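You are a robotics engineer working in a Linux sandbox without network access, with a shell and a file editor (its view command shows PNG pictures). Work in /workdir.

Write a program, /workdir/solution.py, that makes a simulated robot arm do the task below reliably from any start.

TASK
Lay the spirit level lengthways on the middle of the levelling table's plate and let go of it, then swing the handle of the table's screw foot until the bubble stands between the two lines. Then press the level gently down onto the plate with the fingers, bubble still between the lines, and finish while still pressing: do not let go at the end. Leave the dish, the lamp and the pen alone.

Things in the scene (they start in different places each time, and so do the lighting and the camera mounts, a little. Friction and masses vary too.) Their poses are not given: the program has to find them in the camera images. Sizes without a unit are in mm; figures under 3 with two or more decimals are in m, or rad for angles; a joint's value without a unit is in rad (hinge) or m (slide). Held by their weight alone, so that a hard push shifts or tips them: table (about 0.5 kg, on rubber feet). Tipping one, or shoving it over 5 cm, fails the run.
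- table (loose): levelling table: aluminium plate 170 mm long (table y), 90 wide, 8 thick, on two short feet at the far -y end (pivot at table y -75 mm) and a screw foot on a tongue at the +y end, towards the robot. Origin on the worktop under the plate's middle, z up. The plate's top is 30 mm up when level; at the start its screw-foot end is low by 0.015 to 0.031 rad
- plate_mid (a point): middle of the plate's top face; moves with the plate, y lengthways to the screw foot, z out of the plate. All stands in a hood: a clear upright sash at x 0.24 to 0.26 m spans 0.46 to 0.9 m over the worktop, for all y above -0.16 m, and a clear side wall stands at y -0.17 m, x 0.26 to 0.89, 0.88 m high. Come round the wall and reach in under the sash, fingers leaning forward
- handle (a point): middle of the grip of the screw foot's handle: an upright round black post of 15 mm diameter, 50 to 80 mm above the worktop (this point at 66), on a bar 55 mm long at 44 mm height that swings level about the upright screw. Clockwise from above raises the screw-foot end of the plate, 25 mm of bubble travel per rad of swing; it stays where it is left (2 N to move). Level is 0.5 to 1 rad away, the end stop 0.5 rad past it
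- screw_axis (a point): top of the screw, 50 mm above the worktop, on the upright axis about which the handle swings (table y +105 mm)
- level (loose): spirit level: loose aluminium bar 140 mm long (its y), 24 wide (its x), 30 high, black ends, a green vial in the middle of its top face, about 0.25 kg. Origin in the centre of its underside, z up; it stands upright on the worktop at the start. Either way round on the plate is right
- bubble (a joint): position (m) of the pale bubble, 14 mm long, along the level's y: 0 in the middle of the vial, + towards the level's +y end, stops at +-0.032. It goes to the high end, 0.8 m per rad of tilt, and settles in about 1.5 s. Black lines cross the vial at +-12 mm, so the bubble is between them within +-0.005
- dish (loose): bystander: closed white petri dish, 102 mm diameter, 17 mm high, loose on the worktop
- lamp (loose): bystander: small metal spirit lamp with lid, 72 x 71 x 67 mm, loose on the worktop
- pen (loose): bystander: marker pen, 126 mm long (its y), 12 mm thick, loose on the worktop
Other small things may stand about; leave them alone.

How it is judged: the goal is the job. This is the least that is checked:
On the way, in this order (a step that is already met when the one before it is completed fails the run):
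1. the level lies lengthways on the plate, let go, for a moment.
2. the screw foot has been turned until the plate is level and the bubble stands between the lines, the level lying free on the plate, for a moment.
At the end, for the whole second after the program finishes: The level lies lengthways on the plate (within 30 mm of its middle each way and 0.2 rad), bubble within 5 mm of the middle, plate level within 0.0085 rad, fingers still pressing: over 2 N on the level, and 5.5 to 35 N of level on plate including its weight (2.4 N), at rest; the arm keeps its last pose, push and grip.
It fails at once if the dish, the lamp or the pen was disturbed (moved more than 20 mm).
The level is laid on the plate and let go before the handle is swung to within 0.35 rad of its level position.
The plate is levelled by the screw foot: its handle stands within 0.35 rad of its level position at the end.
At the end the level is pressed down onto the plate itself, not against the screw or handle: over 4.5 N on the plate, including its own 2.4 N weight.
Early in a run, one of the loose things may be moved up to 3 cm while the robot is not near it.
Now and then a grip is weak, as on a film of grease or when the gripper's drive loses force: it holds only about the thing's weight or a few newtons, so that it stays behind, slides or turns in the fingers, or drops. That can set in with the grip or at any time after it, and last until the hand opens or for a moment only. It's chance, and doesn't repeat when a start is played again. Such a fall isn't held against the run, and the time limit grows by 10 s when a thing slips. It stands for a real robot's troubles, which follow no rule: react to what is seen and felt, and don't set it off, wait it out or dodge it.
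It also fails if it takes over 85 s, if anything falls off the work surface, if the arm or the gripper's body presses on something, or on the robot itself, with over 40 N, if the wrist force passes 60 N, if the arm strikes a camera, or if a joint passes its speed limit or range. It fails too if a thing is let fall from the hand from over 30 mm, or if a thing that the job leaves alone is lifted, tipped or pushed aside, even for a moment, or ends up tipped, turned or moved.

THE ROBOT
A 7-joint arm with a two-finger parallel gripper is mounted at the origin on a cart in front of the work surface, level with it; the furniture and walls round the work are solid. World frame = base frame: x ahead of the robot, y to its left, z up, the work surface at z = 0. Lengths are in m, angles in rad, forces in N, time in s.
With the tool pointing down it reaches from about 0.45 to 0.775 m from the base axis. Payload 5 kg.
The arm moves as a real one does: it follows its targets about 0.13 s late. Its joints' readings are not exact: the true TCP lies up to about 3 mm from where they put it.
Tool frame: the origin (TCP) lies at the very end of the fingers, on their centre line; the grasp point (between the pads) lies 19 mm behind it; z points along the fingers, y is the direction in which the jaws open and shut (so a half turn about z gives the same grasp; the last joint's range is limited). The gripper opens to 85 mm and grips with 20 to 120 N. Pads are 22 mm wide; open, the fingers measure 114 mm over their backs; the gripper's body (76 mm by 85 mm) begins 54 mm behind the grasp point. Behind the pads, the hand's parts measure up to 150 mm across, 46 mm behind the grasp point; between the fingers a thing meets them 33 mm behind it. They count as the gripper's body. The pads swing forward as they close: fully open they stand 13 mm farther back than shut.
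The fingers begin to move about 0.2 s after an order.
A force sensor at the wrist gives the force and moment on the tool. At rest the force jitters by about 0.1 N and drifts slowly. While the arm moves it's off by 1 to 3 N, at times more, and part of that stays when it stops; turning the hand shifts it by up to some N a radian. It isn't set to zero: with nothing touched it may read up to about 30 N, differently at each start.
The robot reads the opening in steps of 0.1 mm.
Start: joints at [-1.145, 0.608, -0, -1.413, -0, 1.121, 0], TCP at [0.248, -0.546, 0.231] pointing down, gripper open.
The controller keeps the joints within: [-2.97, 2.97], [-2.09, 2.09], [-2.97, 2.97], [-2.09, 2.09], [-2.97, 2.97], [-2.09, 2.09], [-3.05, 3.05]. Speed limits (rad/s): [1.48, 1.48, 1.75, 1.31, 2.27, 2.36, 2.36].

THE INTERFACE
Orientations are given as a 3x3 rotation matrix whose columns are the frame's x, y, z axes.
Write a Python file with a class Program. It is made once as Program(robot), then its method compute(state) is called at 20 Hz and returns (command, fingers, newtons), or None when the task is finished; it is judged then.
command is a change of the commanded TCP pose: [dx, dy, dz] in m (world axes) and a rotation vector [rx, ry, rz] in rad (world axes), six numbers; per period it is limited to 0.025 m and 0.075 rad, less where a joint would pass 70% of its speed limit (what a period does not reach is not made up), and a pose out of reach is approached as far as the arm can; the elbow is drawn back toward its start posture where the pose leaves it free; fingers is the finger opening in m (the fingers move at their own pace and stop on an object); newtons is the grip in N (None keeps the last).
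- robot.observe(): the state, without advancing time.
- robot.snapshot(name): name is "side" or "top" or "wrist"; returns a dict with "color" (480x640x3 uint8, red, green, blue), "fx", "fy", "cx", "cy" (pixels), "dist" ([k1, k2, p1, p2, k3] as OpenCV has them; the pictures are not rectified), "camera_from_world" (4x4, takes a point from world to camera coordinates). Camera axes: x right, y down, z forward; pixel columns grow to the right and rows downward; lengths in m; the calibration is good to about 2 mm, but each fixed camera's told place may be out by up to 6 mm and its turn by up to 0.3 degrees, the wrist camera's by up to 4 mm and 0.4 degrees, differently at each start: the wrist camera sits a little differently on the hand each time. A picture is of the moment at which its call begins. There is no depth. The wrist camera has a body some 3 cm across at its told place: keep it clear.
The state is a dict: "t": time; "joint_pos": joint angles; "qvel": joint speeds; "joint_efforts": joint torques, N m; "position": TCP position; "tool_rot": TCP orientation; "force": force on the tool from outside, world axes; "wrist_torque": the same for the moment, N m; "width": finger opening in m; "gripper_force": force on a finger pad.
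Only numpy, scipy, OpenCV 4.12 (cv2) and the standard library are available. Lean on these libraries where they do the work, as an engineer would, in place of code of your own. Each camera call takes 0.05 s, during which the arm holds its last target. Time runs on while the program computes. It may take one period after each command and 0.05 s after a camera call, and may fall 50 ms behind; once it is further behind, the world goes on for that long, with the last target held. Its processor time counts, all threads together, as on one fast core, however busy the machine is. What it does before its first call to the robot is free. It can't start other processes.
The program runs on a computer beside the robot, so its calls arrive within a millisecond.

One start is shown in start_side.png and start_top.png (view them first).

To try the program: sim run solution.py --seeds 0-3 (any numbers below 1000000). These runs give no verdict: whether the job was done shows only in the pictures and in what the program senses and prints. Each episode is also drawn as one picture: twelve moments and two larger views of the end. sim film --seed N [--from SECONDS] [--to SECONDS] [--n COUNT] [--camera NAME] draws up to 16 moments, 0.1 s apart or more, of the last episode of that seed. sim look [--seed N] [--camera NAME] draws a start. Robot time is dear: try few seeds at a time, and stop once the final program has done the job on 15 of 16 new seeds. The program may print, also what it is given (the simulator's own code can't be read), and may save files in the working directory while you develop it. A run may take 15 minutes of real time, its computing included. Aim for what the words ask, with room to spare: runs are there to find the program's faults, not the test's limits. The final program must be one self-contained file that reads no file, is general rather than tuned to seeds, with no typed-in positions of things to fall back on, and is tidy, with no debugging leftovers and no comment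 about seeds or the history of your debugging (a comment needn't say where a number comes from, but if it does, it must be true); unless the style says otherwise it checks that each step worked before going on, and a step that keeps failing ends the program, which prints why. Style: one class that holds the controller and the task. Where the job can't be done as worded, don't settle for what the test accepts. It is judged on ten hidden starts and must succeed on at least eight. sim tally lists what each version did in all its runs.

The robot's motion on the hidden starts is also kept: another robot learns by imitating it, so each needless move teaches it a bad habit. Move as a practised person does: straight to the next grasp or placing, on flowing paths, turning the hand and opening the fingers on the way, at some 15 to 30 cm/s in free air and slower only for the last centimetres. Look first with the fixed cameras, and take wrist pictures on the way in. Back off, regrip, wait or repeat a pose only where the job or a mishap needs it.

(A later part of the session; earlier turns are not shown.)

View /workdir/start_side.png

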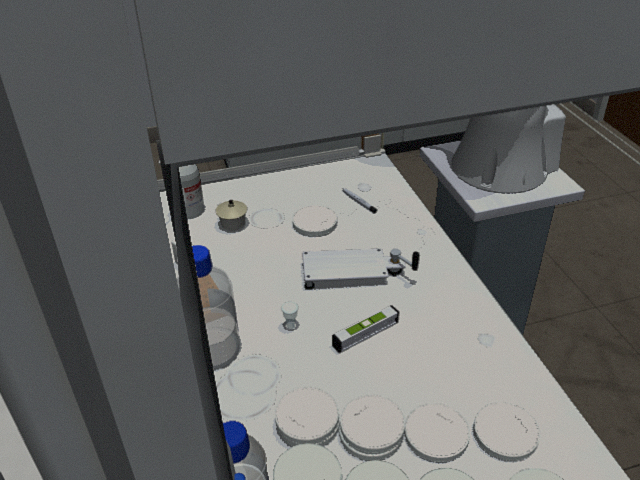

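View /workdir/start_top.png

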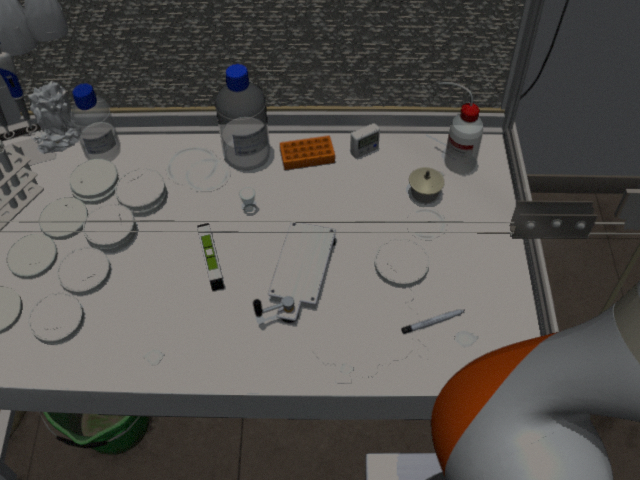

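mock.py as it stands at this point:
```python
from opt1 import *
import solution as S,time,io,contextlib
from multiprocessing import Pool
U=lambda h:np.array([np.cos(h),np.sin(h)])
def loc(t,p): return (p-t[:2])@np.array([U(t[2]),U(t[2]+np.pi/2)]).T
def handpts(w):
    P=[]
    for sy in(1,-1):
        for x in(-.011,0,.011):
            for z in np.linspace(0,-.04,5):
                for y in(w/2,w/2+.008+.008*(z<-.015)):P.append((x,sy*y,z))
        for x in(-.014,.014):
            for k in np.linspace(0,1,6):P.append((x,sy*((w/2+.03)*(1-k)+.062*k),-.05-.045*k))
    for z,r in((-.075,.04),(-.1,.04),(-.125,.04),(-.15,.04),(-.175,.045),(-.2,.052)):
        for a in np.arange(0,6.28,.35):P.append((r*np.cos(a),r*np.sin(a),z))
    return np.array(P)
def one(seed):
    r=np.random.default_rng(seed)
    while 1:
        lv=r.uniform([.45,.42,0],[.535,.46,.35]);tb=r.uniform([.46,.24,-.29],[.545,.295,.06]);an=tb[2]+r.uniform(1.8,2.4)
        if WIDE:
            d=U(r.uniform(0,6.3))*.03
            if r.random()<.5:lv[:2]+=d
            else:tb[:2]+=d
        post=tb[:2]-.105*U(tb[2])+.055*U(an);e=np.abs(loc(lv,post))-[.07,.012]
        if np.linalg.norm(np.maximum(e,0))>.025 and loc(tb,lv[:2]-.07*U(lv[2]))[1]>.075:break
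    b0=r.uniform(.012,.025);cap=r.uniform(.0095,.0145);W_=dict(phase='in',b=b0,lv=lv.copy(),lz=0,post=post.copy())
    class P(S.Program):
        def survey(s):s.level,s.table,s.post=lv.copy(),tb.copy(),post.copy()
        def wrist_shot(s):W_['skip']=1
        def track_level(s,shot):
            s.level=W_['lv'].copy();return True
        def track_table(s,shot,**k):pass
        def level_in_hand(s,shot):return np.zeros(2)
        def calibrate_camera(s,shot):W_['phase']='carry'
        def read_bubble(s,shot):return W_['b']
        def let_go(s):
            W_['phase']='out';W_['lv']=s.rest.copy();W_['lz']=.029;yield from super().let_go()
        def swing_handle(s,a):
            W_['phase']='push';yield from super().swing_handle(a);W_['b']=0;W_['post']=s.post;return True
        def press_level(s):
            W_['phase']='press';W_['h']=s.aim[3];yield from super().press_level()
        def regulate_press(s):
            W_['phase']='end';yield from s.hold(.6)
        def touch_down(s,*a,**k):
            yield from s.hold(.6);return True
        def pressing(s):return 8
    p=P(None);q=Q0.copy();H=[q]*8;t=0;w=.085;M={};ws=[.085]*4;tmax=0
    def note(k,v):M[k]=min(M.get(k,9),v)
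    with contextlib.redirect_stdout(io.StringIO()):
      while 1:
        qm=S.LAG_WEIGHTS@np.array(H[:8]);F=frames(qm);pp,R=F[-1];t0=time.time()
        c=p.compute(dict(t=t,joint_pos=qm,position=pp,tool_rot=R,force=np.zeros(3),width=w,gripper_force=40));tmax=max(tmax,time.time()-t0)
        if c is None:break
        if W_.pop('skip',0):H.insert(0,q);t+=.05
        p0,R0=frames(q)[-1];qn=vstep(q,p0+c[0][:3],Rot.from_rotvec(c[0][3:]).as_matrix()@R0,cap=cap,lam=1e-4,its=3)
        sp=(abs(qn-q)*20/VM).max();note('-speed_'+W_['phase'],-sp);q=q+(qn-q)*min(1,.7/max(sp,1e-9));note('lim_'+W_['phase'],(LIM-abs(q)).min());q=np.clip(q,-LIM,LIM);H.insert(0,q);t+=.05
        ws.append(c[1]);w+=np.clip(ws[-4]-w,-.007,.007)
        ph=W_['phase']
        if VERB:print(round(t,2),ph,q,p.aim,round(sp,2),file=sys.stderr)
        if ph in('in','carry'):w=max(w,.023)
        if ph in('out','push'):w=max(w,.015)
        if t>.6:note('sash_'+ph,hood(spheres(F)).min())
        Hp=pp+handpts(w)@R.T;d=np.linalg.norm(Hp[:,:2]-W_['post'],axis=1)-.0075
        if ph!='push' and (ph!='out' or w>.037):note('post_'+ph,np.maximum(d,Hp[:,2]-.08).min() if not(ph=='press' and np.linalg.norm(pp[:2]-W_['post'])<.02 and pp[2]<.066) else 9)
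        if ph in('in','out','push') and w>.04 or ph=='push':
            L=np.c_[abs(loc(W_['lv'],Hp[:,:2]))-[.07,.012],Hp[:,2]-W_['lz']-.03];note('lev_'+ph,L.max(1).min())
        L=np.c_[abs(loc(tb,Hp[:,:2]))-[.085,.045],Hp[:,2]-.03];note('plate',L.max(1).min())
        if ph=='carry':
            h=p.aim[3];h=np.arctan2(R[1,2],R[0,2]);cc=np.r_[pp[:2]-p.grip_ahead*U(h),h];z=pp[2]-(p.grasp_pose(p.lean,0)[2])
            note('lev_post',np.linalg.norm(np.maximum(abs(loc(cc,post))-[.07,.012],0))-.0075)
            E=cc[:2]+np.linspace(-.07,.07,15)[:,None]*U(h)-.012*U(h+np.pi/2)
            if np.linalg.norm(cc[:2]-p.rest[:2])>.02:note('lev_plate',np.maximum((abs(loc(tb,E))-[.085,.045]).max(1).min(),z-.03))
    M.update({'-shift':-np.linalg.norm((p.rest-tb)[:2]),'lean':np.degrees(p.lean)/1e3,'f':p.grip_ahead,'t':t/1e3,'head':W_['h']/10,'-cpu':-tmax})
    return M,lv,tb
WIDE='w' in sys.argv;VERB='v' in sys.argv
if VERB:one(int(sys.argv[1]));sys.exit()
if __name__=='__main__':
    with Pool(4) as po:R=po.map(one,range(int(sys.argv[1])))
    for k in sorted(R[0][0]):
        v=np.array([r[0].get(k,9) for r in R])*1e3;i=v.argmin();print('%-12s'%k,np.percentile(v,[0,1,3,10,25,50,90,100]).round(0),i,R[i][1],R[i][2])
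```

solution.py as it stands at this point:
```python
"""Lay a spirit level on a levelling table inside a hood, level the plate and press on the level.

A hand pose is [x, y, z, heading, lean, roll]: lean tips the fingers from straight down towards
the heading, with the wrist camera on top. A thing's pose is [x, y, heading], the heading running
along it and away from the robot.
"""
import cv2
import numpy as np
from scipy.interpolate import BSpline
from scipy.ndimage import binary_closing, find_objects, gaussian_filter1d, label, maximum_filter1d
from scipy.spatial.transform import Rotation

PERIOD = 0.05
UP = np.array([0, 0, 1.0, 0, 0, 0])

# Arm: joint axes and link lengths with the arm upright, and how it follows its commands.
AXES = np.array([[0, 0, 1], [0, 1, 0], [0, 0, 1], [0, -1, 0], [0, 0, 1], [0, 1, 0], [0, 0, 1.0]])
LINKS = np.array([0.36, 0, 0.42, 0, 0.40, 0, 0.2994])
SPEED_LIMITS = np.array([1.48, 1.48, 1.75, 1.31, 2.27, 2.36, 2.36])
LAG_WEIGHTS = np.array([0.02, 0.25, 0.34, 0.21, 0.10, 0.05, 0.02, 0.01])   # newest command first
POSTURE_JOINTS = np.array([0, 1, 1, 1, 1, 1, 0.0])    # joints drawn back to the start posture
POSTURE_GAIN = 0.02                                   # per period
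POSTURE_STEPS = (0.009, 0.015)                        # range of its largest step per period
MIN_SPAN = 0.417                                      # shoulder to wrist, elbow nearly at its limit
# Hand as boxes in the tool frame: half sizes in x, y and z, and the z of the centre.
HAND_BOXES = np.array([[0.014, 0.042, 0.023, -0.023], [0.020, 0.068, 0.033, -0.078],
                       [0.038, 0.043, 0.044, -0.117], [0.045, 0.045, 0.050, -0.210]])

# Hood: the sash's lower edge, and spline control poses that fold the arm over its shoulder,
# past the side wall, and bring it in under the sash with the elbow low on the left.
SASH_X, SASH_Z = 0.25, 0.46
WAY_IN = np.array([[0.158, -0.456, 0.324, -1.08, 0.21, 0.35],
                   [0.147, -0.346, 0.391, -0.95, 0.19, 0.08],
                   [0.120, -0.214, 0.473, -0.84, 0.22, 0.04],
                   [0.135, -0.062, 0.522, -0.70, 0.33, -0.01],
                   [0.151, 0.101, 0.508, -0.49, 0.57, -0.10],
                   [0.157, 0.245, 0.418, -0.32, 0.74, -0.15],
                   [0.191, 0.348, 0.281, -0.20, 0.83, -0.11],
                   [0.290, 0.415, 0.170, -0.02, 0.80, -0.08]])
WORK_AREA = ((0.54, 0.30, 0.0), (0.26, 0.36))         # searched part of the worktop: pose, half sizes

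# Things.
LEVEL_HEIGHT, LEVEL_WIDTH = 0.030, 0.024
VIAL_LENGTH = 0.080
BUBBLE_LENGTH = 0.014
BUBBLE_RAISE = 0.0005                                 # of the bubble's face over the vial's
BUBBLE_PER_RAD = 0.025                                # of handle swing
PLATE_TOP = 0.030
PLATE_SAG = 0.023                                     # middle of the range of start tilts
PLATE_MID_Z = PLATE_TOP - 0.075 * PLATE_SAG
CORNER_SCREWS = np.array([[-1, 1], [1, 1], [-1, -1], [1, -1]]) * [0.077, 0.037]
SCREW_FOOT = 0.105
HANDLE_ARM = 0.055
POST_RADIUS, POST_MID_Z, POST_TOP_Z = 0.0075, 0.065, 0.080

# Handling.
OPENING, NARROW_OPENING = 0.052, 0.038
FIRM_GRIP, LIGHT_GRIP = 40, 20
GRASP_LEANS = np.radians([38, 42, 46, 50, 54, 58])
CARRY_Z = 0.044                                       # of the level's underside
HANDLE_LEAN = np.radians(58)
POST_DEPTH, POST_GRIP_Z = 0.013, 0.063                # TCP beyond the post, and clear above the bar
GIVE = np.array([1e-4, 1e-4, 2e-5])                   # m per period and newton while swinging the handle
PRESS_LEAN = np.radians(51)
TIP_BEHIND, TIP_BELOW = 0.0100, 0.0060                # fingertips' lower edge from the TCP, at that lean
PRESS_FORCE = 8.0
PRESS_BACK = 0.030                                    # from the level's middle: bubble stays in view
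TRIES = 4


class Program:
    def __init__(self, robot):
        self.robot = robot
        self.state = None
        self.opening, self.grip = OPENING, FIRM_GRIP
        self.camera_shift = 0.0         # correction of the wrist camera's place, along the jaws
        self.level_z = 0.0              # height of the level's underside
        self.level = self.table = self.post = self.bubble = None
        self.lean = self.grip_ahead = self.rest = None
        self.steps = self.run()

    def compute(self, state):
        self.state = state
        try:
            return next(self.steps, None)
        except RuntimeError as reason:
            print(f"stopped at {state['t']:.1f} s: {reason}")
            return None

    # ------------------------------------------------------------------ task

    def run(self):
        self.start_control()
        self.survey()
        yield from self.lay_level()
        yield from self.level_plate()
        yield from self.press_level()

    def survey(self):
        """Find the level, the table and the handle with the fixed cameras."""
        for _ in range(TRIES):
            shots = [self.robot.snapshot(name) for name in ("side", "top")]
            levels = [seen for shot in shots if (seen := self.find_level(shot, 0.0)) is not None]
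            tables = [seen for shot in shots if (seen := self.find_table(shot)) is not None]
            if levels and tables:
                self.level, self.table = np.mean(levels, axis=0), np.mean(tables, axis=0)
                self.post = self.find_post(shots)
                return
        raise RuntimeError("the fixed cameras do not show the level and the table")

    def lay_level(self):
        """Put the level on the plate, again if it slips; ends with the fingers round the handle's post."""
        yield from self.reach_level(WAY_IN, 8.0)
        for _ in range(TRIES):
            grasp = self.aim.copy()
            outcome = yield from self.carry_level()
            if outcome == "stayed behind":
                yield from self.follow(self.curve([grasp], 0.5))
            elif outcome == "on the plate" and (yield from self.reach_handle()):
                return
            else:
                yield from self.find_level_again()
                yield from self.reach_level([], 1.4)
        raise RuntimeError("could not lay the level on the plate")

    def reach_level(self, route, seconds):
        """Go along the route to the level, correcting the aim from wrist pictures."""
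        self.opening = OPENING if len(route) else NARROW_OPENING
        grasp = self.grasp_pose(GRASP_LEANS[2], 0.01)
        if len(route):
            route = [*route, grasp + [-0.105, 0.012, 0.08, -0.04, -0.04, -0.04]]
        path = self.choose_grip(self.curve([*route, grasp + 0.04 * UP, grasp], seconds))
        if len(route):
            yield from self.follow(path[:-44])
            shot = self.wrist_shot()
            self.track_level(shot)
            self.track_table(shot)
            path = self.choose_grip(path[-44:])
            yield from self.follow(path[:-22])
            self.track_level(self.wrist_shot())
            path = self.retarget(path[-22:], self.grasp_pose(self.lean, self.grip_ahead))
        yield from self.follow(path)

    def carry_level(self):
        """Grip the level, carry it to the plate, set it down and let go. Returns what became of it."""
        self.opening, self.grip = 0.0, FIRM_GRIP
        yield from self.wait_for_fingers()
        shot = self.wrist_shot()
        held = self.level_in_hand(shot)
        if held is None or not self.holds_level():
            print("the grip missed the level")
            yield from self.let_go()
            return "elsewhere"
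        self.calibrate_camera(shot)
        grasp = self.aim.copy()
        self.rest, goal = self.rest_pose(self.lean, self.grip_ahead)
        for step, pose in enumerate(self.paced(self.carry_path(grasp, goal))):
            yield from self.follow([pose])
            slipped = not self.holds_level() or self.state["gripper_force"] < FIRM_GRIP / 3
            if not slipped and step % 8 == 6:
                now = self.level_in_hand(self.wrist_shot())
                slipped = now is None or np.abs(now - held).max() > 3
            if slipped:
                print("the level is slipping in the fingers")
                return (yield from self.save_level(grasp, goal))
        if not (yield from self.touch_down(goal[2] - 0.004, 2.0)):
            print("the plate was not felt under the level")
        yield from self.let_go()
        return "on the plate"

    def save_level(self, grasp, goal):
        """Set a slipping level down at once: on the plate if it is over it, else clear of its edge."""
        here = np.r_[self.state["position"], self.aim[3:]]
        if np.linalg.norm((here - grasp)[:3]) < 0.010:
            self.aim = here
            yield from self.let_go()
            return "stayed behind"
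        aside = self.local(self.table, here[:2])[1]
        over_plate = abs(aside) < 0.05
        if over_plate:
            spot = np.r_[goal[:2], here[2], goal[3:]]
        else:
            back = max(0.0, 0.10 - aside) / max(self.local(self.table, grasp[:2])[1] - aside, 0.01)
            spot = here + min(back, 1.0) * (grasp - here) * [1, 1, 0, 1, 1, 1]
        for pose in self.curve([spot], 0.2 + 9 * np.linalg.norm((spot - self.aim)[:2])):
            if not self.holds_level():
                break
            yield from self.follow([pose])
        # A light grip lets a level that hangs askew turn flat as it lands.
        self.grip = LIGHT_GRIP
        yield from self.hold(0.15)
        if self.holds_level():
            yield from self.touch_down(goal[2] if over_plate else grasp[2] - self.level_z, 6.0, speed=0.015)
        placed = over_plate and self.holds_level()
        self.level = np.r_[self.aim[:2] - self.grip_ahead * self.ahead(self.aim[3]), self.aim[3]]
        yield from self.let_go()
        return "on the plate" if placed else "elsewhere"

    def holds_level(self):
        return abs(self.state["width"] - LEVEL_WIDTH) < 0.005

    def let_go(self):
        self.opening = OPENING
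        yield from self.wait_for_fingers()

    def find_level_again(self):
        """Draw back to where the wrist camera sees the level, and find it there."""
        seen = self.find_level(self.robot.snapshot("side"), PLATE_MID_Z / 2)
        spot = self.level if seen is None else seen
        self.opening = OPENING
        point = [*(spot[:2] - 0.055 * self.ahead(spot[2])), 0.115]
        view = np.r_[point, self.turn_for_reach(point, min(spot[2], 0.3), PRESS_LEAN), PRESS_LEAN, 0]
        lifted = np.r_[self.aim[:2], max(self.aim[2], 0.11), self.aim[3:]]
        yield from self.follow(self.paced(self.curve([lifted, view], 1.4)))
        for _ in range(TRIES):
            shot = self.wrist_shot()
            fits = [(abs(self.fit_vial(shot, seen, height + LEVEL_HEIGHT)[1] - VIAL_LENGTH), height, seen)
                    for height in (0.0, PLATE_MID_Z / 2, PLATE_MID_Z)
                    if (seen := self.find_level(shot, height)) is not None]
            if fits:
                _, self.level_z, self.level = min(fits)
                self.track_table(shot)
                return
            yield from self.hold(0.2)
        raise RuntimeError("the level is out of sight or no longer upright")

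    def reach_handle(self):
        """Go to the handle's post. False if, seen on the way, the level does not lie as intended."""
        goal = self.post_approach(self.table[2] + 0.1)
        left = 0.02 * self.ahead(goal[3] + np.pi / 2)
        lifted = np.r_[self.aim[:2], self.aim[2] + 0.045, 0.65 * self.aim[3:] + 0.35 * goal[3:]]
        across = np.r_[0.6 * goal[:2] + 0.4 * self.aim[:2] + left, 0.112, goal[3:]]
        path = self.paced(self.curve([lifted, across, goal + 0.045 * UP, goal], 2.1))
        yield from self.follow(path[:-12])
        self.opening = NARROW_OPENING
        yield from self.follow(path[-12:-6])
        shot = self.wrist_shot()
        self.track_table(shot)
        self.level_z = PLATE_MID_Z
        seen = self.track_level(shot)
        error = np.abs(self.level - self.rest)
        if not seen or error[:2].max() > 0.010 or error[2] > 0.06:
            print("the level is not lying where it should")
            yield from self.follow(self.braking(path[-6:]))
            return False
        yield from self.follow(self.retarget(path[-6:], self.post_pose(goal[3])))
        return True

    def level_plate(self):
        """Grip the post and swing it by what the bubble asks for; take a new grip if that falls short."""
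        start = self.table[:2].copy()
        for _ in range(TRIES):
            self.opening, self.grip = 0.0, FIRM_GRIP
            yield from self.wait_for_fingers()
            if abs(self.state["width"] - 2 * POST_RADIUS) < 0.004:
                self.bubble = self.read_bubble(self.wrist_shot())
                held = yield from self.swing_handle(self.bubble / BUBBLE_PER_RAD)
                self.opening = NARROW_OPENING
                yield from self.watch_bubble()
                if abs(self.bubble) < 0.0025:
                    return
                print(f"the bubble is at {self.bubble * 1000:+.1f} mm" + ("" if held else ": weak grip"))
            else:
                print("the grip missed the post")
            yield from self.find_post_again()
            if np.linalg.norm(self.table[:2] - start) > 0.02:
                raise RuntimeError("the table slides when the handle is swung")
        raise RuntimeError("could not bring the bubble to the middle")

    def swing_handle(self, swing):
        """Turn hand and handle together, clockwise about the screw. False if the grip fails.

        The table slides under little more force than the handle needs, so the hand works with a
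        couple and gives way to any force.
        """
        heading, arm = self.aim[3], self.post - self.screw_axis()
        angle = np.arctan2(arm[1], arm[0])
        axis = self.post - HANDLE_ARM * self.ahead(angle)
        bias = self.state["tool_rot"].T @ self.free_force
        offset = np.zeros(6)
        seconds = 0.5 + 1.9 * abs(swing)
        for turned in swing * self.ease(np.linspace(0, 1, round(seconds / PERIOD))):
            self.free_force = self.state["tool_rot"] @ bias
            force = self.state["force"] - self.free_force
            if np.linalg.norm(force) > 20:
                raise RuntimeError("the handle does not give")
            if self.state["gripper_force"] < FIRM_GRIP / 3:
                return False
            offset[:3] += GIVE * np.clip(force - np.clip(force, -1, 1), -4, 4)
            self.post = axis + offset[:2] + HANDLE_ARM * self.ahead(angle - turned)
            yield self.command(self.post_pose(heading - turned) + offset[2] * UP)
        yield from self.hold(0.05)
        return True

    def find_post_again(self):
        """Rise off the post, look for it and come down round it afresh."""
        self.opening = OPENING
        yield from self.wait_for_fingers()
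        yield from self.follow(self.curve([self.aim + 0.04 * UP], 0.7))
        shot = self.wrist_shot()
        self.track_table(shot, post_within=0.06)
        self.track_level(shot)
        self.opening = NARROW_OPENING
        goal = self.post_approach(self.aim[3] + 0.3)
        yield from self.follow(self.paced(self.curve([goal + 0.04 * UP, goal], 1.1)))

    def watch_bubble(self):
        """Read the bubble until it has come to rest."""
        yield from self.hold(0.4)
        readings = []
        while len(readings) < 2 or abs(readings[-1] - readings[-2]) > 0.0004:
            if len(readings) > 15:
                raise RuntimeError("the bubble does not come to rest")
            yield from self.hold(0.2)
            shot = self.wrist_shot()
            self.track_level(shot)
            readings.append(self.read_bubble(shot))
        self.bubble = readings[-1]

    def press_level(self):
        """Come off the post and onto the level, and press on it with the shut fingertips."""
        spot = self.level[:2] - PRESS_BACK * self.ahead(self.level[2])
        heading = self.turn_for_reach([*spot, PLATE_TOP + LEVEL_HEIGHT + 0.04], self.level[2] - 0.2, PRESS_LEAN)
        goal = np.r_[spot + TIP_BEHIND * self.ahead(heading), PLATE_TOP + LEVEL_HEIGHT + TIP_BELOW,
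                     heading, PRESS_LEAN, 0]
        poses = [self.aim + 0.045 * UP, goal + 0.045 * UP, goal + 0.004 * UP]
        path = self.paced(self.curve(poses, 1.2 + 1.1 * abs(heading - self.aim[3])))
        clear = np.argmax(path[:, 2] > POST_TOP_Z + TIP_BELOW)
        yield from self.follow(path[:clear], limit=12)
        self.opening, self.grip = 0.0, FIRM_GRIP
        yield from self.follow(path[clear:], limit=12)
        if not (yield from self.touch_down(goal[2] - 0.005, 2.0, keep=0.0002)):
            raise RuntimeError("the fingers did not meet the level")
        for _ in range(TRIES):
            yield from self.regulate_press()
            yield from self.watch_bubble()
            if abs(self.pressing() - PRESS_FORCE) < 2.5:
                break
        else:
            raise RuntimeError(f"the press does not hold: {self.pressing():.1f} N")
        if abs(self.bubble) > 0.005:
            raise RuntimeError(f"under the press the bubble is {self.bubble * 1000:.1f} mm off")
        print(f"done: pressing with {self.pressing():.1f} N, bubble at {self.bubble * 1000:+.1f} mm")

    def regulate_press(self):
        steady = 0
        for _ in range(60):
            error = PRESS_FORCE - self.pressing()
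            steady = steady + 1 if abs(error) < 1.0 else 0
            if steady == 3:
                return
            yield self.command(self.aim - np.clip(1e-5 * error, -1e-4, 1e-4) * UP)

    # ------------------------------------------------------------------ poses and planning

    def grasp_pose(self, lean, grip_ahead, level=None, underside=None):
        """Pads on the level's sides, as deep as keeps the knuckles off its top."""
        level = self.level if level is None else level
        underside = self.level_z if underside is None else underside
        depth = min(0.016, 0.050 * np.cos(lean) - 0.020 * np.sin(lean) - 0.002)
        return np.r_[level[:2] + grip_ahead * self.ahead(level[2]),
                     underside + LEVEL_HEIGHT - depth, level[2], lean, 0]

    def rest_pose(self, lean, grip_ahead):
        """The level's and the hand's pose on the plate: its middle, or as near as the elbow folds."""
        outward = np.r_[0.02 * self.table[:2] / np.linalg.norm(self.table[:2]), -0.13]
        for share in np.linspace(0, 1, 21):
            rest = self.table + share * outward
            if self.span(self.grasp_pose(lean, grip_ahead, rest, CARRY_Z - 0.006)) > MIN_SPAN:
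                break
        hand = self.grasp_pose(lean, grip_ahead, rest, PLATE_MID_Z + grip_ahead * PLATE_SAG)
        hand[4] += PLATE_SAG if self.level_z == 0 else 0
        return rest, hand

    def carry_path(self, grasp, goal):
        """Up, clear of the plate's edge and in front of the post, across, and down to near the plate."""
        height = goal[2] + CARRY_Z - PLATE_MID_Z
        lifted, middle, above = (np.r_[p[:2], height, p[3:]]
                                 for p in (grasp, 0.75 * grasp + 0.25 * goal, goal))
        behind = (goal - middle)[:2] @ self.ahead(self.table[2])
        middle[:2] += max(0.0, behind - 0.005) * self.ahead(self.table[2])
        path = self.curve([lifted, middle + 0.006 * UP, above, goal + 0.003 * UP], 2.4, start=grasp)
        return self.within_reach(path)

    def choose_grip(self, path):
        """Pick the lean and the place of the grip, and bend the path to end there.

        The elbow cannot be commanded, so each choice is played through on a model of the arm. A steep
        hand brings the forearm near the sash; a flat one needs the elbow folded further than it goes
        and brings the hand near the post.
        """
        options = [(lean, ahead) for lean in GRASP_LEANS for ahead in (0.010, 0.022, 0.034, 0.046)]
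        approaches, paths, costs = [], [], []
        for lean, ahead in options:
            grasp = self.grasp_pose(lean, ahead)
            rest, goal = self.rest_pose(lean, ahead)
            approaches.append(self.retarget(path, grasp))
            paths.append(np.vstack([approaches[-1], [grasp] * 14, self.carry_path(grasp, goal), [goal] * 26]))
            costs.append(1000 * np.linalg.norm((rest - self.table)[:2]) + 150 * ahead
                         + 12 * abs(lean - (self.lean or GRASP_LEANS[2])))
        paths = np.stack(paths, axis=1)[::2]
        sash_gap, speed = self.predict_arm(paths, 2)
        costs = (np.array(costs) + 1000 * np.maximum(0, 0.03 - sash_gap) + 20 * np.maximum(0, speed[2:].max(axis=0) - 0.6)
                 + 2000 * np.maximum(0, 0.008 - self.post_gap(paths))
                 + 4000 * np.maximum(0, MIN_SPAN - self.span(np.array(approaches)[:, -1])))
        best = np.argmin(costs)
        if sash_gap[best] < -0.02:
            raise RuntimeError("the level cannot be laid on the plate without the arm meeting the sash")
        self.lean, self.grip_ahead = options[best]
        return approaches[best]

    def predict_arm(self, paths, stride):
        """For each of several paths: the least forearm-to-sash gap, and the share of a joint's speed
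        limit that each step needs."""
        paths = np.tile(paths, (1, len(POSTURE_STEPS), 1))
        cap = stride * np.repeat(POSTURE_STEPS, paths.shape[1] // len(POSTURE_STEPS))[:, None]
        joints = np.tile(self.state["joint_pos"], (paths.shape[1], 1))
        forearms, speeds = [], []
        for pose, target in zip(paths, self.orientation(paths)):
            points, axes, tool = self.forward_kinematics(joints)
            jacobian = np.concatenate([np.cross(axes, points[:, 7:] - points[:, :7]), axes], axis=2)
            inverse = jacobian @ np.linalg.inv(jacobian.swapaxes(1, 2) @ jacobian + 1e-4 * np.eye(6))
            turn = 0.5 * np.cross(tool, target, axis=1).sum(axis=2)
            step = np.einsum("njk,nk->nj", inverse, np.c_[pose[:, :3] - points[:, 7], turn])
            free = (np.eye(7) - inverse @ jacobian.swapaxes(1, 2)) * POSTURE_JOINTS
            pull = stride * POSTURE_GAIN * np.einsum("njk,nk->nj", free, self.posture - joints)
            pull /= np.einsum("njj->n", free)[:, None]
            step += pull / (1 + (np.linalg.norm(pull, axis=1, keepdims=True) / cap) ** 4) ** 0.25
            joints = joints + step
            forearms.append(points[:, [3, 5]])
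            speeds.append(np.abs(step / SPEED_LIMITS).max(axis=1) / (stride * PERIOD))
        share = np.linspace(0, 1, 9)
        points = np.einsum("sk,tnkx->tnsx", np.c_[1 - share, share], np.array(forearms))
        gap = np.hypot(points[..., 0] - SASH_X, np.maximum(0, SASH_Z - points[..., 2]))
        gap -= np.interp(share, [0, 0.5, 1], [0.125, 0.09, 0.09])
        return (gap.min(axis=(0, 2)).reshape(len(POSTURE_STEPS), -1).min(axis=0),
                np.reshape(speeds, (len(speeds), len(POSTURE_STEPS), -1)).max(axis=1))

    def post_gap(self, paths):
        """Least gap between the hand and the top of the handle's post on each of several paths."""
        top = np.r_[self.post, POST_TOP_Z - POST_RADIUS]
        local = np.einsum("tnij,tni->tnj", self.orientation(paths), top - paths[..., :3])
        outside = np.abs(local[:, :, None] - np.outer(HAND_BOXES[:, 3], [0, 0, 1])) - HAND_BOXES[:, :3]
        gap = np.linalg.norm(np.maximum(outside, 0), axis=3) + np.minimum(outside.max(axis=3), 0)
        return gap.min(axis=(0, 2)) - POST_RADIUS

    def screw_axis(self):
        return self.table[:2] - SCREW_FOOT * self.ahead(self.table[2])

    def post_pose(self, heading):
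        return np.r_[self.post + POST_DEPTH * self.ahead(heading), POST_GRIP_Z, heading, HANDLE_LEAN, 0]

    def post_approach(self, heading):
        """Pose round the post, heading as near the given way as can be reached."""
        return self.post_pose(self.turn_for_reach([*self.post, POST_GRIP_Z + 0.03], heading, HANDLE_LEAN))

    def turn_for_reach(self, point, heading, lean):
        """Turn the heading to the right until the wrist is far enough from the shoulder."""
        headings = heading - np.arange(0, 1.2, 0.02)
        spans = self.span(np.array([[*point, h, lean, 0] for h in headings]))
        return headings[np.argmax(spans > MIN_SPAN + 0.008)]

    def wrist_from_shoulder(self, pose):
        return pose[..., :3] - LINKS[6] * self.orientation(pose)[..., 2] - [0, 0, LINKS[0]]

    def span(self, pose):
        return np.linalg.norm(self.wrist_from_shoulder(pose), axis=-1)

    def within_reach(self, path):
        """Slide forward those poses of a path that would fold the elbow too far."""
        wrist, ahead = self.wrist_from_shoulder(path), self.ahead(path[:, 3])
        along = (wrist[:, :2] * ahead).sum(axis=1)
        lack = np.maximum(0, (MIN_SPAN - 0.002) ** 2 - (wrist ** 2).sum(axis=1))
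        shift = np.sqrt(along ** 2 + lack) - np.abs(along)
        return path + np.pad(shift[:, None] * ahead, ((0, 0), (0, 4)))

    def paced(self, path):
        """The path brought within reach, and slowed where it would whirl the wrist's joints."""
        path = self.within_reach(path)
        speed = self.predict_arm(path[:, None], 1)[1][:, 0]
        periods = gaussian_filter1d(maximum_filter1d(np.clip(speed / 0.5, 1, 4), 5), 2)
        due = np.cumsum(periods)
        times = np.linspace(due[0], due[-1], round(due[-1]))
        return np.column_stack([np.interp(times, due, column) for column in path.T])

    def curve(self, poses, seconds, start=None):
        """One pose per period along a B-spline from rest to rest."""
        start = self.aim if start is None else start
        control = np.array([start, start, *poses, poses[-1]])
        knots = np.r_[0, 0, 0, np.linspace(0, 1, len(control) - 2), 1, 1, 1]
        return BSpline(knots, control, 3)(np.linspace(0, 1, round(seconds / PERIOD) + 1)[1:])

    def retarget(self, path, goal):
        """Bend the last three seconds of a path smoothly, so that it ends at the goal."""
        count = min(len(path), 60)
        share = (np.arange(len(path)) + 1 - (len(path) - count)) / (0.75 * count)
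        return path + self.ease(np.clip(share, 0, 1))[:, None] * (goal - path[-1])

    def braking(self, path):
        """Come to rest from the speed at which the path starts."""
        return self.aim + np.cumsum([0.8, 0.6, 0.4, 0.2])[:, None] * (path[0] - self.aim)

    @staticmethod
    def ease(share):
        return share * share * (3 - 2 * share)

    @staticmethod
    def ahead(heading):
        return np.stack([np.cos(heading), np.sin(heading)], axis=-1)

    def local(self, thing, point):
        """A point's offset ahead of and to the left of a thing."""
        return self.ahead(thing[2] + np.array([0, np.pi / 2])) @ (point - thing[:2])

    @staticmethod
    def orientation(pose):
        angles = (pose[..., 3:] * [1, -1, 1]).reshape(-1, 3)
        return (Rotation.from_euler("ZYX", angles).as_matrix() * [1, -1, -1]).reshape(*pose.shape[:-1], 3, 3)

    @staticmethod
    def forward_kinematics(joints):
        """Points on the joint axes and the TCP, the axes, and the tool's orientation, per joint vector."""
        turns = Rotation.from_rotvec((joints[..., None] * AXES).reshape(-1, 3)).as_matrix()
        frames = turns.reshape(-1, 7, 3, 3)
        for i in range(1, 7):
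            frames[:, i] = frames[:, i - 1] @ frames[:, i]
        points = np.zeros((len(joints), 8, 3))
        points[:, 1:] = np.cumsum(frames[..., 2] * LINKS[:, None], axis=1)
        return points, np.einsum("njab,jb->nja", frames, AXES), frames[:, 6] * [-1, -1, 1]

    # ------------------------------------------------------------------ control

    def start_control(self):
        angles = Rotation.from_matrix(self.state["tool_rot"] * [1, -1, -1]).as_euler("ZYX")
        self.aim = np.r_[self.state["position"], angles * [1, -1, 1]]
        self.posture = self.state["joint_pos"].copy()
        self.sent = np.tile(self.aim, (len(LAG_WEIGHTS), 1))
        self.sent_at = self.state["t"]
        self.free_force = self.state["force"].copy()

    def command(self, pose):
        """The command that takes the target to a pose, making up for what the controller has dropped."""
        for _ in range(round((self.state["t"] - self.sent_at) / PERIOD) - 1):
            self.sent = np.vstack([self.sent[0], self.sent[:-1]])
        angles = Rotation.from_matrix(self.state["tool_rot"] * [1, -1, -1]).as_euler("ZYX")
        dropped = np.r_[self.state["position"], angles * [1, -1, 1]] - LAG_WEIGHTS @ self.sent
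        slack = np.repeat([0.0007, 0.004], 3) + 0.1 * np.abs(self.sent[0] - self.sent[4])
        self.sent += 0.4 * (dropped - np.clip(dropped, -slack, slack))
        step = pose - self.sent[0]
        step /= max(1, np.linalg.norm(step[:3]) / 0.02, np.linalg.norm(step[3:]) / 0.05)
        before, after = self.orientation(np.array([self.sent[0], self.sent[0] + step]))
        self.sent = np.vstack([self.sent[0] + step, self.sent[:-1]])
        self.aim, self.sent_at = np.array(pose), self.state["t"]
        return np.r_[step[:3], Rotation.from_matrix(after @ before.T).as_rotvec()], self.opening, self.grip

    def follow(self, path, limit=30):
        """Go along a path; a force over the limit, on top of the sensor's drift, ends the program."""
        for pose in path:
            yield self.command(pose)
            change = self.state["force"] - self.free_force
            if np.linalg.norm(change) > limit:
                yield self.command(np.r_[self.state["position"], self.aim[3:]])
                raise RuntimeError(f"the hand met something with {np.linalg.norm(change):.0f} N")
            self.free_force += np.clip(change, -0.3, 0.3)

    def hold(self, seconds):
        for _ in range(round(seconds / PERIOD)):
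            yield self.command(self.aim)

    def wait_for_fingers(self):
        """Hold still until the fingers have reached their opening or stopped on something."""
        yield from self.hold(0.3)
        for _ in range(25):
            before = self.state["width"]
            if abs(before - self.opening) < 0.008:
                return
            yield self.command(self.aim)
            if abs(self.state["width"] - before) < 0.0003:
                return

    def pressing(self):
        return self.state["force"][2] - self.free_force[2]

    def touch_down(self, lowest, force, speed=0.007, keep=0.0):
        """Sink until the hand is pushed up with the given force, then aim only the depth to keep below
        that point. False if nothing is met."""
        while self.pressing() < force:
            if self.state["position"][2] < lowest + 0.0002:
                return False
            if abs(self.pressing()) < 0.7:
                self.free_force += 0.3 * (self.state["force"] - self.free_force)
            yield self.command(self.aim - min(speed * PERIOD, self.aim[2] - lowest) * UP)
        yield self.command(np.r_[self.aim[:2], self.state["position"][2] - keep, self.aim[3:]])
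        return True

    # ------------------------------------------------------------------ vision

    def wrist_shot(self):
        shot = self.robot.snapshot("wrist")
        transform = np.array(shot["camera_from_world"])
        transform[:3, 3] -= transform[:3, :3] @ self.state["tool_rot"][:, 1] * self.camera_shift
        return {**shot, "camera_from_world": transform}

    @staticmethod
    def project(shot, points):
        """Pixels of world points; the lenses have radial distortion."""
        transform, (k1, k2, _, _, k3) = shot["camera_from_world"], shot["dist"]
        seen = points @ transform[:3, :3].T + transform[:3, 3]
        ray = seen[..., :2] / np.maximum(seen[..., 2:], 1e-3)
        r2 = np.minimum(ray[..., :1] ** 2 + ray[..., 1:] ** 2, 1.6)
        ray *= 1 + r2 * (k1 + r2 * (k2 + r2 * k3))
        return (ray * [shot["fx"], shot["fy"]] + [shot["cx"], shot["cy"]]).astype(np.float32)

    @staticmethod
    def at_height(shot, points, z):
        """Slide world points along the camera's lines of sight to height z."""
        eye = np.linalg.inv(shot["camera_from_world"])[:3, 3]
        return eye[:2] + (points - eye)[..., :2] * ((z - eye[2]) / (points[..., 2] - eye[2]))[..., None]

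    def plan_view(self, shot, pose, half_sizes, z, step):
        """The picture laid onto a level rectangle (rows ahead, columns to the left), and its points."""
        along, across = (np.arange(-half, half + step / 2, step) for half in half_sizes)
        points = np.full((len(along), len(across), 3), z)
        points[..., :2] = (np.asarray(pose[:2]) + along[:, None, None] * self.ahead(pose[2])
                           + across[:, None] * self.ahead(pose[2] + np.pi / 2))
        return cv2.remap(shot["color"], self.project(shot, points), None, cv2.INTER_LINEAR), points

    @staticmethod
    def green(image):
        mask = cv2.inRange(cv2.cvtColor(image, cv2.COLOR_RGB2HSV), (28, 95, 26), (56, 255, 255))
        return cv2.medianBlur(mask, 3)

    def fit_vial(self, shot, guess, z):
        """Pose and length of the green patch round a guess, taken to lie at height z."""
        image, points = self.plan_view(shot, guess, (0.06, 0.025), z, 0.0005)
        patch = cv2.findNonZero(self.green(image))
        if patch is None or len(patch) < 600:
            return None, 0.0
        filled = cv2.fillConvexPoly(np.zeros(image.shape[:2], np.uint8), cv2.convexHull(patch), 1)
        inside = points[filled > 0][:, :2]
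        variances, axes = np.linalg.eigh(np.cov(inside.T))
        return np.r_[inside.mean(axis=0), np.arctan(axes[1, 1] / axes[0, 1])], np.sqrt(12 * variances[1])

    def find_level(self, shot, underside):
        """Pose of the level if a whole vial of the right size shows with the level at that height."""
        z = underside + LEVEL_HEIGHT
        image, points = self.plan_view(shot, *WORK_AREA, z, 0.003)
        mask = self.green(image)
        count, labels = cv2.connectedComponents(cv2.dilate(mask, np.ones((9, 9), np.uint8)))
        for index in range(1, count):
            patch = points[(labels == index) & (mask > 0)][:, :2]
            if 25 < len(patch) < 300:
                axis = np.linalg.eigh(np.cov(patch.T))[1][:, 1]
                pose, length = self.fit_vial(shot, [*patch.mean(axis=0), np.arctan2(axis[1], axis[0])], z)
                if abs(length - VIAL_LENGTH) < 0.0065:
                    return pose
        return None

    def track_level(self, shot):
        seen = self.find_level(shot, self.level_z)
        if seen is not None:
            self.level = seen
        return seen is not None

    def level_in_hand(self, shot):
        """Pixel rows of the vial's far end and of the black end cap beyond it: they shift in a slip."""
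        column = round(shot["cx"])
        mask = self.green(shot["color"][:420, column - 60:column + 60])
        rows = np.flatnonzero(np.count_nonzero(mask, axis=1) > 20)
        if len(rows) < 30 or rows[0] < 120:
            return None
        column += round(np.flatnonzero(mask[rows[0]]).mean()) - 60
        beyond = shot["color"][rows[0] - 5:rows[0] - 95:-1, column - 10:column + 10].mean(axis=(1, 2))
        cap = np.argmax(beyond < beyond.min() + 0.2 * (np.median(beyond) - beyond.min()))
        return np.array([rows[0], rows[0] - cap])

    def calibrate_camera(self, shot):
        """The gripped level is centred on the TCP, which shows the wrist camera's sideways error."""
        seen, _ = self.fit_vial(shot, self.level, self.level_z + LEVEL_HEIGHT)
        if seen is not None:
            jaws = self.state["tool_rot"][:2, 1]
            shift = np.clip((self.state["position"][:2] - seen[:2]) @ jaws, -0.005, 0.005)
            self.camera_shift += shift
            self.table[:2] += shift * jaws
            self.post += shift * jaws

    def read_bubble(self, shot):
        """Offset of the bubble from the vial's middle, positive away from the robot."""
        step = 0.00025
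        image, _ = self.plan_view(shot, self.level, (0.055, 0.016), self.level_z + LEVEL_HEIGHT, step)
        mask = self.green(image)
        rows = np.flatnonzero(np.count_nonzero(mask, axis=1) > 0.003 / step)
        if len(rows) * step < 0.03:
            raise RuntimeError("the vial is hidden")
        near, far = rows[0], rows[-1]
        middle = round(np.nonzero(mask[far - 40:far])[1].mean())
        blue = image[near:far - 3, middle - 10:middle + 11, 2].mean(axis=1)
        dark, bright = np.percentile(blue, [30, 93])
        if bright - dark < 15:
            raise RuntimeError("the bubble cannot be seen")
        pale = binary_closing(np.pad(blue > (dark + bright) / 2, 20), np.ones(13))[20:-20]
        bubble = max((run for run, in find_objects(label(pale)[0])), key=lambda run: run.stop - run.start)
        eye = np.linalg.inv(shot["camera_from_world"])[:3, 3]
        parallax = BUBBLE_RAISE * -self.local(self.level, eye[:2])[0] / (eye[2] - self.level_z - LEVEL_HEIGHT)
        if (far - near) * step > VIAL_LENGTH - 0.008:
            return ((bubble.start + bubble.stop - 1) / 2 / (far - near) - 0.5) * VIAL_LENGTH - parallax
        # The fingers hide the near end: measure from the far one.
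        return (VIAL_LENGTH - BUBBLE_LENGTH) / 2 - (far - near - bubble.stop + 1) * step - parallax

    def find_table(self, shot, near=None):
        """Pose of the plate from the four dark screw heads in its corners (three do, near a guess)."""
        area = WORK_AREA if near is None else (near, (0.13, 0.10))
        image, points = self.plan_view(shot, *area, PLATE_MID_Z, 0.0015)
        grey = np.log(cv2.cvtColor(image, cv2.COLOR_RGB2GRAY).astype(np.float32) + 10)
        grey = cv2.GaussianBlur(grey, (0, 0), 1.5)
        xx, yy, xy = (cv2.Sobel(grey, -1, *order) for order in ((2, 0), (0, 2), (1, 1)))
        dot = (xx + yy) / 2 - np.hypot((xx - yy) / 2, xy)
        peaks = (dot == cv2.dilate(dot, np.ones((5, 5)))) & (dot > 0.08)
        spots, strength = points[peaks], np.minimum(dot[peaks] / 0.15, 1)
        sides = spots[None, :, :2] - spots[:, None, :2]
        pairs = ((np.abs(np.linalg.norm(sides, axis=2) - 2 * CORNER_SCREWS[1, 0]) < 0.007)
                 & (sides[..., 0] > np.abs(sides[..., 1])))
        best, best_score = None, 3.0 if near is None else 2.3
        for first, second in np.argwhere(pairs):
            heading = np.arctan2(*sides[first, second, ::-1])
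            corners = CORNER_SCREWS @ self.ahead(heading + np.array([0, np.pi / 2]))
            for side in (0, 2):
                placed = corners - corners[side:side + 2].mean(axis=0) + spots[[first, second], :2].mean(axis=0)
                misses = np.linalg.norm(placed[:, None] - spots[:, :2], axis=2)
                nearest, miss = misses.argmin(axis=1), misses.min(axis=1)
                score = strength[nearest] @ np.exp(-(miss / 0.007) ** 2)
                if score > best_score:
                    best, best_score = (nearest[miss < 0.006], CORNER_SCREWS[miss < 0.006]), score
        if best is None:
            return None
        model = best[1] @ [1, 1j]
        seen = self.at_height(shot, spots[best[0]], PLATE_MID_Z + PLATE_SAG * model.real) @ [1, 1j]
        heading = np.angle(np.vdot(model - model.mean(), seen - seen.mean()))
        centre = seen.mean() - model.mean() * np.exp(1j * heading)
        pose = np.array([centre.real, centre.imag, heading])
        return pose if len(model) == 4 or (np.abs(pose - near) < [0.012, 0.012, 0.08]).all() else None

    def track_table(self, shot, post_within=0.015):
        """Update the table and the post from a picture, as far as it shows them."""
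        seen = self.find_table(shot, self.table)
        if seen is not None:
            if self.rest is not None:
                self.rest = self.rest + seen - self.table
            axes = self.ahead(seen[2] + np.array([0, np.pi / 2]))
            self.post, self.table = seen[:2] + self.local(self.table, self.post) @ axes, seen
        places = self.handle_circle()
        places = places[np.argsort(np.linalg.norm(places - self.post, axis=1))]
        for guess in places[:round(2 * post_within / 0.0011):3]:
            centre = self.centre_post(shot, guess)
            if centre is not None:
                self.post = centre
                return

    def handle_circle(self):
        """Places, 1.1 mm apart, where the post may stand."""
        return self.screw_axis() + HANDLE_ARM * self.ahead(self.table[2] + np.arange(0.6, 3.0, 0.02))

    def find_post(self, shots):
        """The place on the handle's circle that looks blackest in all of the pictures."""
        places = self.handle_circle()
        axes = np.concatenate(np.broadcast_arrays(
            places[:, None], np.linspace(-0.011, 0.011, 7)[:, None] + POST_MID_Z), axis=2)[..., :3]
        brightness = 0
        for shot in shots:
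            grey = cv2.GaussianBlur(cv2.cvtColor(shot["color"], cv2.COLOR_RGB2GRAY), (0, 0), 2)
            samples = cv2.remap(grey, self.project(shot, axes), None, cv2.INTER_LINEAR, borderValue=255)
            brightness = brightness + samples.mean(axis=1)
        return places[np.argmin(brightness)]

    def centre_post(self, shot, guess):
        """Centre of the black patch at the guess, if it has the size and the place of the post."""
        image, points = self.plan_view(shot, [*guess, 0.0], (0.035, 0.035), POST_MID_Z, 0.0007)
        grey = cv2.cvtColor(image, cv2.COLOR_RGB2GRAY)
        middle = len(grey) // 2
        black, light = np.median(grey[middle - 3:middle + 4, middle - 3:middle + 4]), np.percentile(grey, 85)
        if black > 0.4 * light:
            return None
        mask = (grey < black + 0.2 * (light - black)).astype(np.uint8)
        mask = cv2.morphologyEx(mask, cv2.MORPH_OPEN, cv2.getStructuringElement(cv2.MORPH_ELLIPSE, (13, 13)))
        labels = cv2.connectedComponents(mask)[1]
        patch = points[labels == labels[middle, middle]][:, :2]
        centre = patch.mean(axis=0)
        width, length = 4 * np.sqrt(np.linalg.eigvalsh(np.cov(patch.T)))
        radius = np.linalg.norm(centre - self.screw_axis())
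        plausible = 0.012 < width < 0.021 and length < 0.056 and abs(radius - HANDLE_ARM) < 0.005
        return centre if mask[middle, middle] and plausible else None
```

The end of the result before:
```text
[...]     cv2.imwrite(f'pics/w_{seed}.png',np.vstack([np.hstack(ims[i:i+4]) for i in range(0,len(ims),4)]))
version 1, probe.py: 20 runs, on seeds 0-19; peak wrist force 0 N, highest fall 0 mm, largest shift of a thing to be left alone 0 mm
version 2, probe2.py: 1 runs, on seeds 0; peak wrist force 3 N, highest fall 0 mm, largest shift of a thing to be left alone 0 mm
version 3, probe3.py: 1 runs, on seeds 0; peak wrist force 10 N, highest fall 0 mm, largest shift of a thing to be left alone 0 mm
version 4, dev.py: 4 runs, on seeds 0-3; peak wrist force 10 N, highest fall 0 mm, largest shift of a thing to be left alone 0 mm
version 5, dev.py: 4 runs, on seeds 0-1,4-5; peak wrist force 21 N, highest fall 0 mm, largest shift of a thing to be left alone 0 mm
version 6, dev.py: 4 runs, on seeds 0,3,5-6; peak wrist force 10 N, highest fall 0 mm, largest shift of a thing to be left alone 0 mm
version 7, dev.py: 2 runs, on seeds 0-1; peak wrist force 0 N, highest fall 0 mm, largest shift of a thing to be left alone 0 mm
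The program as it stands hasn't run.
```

```bash
cd /workdir && python3 - <<'E'
s=open('solution.py').read()
s=s.replace("""        gap = np.hypot(points[..., 0] - SASH_X, np.maximum(0, SASH_Z - points[..., 2]))
        gap -= np.interp(share, [0, 0.5, 1], [0.125, 0.09, 0.09])
        return (gap.min(axis=(0, 2)).reshape(len(POSTURE_STEPS), -1).min(axis=0),
                np.reshape(speeds, (len(speeds), len(POSTURE_STEPS), -1)).max(axis=1))
""","""        gap = np.hypot(points[..., 0] - SASH_X, np.maximum(0, SASH_Z - points[..., 2]))
        gap -= np.interp(share, [0, 0.5, 1], [0.125, 0.09, 0.09])
        shape = (len(speeds), len(POSTURE_STEPS), -1)
        return gap.min(axis=2).reshape(shape).min(axis=1), np.reshape(speeds, shape).max(axis=1)
""")
s=s.replace('''        """For each of several paths: the least forearm-to-sash gap, and the share of a joint's speed
        limit that each step needs."""''','''        """For each step of several paths: the gap between forearm and sash, and the largest share of a
        joint's speed limit that is needed."""''')
s=s.replace("""        sash_gap, speed = self.predict_arm(paths, 2)
        costs = (np.array(costs) + 1000 * np.maximum(0, 0.03 - sash_gap) + 20 * np.maximum(0, speed[2:].max(axis=0) - 0.6)
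""","""        sash_gap, speed = self.predict_arm(paths, 2)
        sash_gap = sash_gap[-74:].min(axis=0)       # the choices share the way up to there
        costs = (np.array(costs) + 1000 * np.maximum(0, 0.03 - sash_gap)
                 + 20 * np.maximum(0, speed[2:].max(axis=0) - 0.6)
""")
open('solution.py','w').write(s)
E
sed -i 's/^    M.update({/    M["done"]=1e-3*(W_["phase"]=="end");W_.setdefault("h",0)\n    M.update({/' mock.py
python3 mock.py 200; python3 mock.py 200 w
```

```text
-cpu         [-112. -108. -100.  -89.  -67.  -59.  -57.  -55.] 0 [0.5  0.43 0.01] [0.46 0.28 0.03]
-shift       [-8. -4. -3. -0. -0. -0.  0.  0.] 131 [0.5  0.44 0.19] [0.47 0.24 0.05]
-speed_carry [-499. -424. -403. -343. -285. -225. -162. -109.] 105 [0.5  0.46 0.03] [ 0.5   0.26 -0.22]
-speed_end   [-42. -40. -38. -34. -31. -28. -23. -13.] 138 [0.5  0.45 0.2 ] [ 0.54  0.29 -0.08]
-speed_in    [-477. -477. -477. -477. -477. -477. -477. -477.] 8 [0.48 0.46 0.11] [ 0.53  0.29 -0.15]
-speed_out   [-514. -507. -504. -501. -495. -462. -370. -316.] 2 [0.47 0.43 0.28] [ 0.47  0.27 -0.04]
-speed_press [-509. -509. -507. -505. -502. -496. -430. -328.] 146 [0.52 0.44 0.15] [ 0.49  0.29 -0.23]
-speed_push  [-433. -419. -411. -398. -380. -361. -328. -306.] 60 [0.48 0.42 0.02] [ 0.54  0.29 -0.1 ]
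done         [1. 1. 1. 1. 1. 1. 1. 1.] 0 [0.5  0.43 0.01] [0.46 0.28 0.03]
f            [10. 10. 10. 10. 10. 10. 46. 46.] 1 [0.49 0.46 0.05] [ 0.54  0.26 -0.14]
head         [-137. -137. -132. -122. -114.  -97.  -78.  -59.] 61 [0.48 0.45 0.23] [0.52 0.26 0.06]
lean         [38. 38. 38. 42. 42. 46. 50. 58.] 2 [0.47 0.43 0.28] [ 0.47  0.27 -0.04]
lev_in       [ 1.  1.  3.  3.  7.  7. 10. 10.] 66 [0.53 0.45 0.03] [0.51 0.27 0.01]
lev_out      [1. 2. 3. 4. 8. 8. 9. 9.] 141 [0.51 0.46 0.  ] [ 0.48  0.27 -0.08]
lev_plate    [11. 11. 11. 11. 12. 12. 13. 14.] 105 [0.5  0.46 0.03] [ 0.5   0.26 -0.22]
lev_post     [21. 25. 35. 41. 47. 55. 66. 76.] 103 [0.48 0.43 0.06] [ 0.53  0.29 -0.25]
lev_push     [ 7.  8. 12. 13. 17. 22. 31. 35.] 59 [0.5  0.45 0.04] [ 0.49  0.25 -0.23]
lim_carry    [  9.  11.  12.  15.  23.  44. 151. 286.] 11 [0.46 0.44 0.21] [0.46 0.25 0.03]
lim_end      [ 60.  60.  61.  66.  70.  82. 202. 289.] 112 [0.46 0.45 0.28] [ 0.46  0.24 -0.12]
lim_in       [65. 65. 65. 65. 65. 65. 65. 65.] 190 [0.5  0.42 0.35] [0.52 0.27 0.02]
lim_out      [  8.   8.   9.   9.  14.  32.  61. 147.] 11 [0.46 0.44 0.21] [0.46 0.25 0.03]
lim_press    [ 58.  59.  60.  64.  69.  80. 201. 288.] 112 [0.46 0.45 0.28] [ 0.46  0.24 -0.12]
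lim_push     [ 57.  58.  62.  64.  67.  71.  82. 169.] 125 [0.52 0.44 0.14] [ 0.48  0.25 -0.02]
plate        [ 7.  7.  7.  7.  7.  7.  9. 15.] 31 [0.53 0.42 0.24] [ 0.5   0.28 -0.28]
post_carry   [12. 13. 16. 19. 24. 30. 47. 62.] 38 [0.49 0.43 0.25] [ 0.51  0.29 -0.28]
post_end     [ 7.  8.  8. 10. 13. 14. 18. 24.] 11 [0.46 0.44 0.21] [0.46 0.25 0.03]
post_in      [12. 14. 17. 21. 30. 44. 75. 96.] 38 [0.49 0.43 0.25] [ 0.51  0.29 -0.28]
post_out     [ 8.  9.  9.  9. 10. 11. 11. 11.] 131 [0.5  0.44 0.19] [0.47 0.24 0.05]
post_press   [4. 4. 4. 5. 5. 6. 7. 8.] 42 [0.52 0.44 0.3 ] [0.52 0.25 0.05]
sash_carry   [ 30.  43.  49.  58.  74.  95. 105. 131.] 54 [0.47 0.44 0.03] [ 0.51  0.24 -0.13]
sash_end     [34. 34. 36. 42. 46. 51. 60. 66.] 82 [0.53 0.45 0.08] [0.54 0.26 0.04]
sash_in      [42. 43. 45. 49. 53. 54. 54. 54.] 79 [0.53 0.42 0.32] [ 0.46  0.24 -0.25]
sash_out     [ 30.  42.  52.  73.  90. 102. 108. 115.] 103 [0.48 0.43 0.06] [ 0.53  0.29 -0.25]
sash_press   [26. 27. 29. 32. 37. 41. 54. 58.] 82 [0.53 0.45 0.08] [0.54 0.26 0.04]
sash_push    [ 89.  95.  98. 104. 107. 111. 121. 132.] 61 [0.48 0.45 0.23] [0.52 0.26 0.06]
t            [21. 21. 21. 21. 22. 22. 23. 24.] 119 [0.53 0.45 0.29] [ 0.47  0.28 -0.28]
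-cpu         [-125. -107. -104.  -89.  -64.  -60.  -57.  -55.] 0 [0.5  0.43 0.01] [0.46 0.25 0.03]
-shift       [-20. -20.  -7.  -1.  -0.  -0.   0.   0.] 199 [0.53 0.46 0.03] [0.47 0.27 0.06]
-speed_carry [-602. -469. -424. -361. -295. -229. -158. -115.] 87 [0.5  0.45 0.06] [ 0.47  0.26 -0.22]
-speed_end   [-54. -39. -37. -34. -30. -28. -21.  -7.] 70 [0.48 0.45 0.11] [ 0.57  0.28 -0.13]
-speed_in    [-483. -477. -477. -477. -477. -477. -477. -477.] 10 [0.55 0.4  0.29] [ 0.47  0.27 -0.24]
-speed_out   [-522. -509. -507. -501. -495. -464. -356. -269.] 42 [0.52 0.41 0.3 ] [0.52 0.25 0.05]
-speed_press [-509. -508. -507. -506. -503. -497. -428. -334.] 139 [0.49 0.44 0.05] [ 0.47  0.32 -0.26]
-speed_push  [-737. -423. -408. -395. -381. -365. -329. -299.] 70 [0.48 0.45 0.11] [ 0.57  0.28 -0.13]
done         [1. 1. 1. 1. 1. 1. 1. 1.] 0 [0.5  0.43 0.01] [0.46 0.25 0.03]
f            [10. 10. 10. 10. 10. 10. 34. 46.] 0 [0.5  0.43 0.01] [0.46 0.25 0.03]
head         [-152. -140. -134. -122. -113.  -98.  -74.  -63.] 131 [0.5  0.44 0.19] [0.45 0.23 0.05]
lean         [38. 38. 38. 42. 42. 46. 50. 58.] 2 [0.5  0.44 0.28] [ 0.47  0.27 -0.04]
lev_in       [-2.  1.  3.  3.  7.  7. 10. 10.] 66 [0.5  0.46 0.03] [0.51 0.27 0.01]
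lev_out      [-1. -1.  3.  4.  8.  8.  9.  9.] 0 [0.5  0.43 0.01] [0.46 0.25 0.03]
lev_plate    [ 1. 11. 11. 11. 11. 12. 13. 14.] 0 [0.5  0.43 0.01] [0.46 0.25 0.03]
lev_post     [13. 24. 34. 39. 45. 56. 68. 97.] 165 [0.49 0.44 0.27] [ 0.57  0.28 -0.25]
lev_push     [ 7.  9. 11. 13. 15. 21. 31. 38.] 59 [0.53 0.45 0.04] [ 0.49  0.25 -0.23]
lim_carry    [  9.   9.  11.  14.  22.  49. 166. 296.] 199 [0.53 0.46 0.03] [0.47 0.27 0.06]
lim_end      [ 60.  61.  62.  66.  70.  88. 216. 342.] 112 [0.46 0.48 0.28] [ 0.46  0.24 -0.12]
lim_in       [57. 63. 65. 65. 65. 65. 65. 65.] 36 [0.49 0.42 0.31] [ 0.49  0.28 -0.11]
lim_out      [  8.   8.   9.   9.  13.  33.  65. 183.] 89 [0.48 0.43 0.26] [0.46 0.27 0.03]
lim_press    [ 59.  60.  61.  65.  69.  87. 215. 341.] 156 [0.46 0.39 0.03] [ 0.47  0.25 -0.03]
lim_push     [ 53.  57.  62.  64.  67.  72.  84. 213.] 131 [0.5  0.44 0.19] [0.45 0.23 0.05]
plate        [ 7.  7.  7.  7.  7.  7.  9. 15.] 93 [0.53 0.44 0.16] [ 0.47  0.29 -0.27]
post_carry   [-1. 11. 14. 17. 22. 29. 43. 66.] 165 [0.49 0.44 0.27] [ 0.57  0.28 -0.25]
post_end     [ 6.  8.  8. 11. 14. 14. 19. 24.] 157 [0.47 0.45 0.14] [0.47 0.23 0.03]
post_in      [  0.   9.  15.  19.  31.  44.  80. 105.] 165 [0.49 0.44 0.27] [ 0.57  0.28 -0.25]
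post_out     [ 7.  9.  9.  9. 10. 11. 11. 11.] 131 [0.5  0.44 0.19] [0.45 0.23 0.05]
post_press   [3. 4. 4. 5. 5. 6. 7. 8.] 131 [0.5  0.44 0.19] [0.45 0.23 0.05]
sash_carry   [ 25.  29.  41.  53.  67.  88. 105. 131.] 37 [0.54 0.46 0.02] [ 0.52  0.26 -0.13]
sash_end     [19. 34. 36. 41. 45. 51. 61. 74.] 170 [0.52 0.46 0.3 ] [0.57 0.26 0.05]
sash_in      [41. 42. 43. 49. 53. 54. 54. 54.] 125 [0.54 0.42 0.14] [ 0.48  0.25 -0.02]
sash_out     [ 36.  41.  45.  59.  80.  96. 107. 118.] 49 [0.48 0.44 0.14] [ 0.54  0.28 -0.29]
sash_press   [13. 27. 28. 31. 35. 42. 53. 62.] 170 [0.52 0.46 0.3 ] [0.57 0.26 0.05]
sash_push    [ 78.  79.  89. 103. 107. 110. 121. 133.] 66 [0.5  0.46 0.03] [0.51 0.27 0.01]
t            [21. 21. 21. 21. 22. 22. 23. 24.] 90 [0.5  0.42 0.18] [ 0.5   0.28 -0.25]
```

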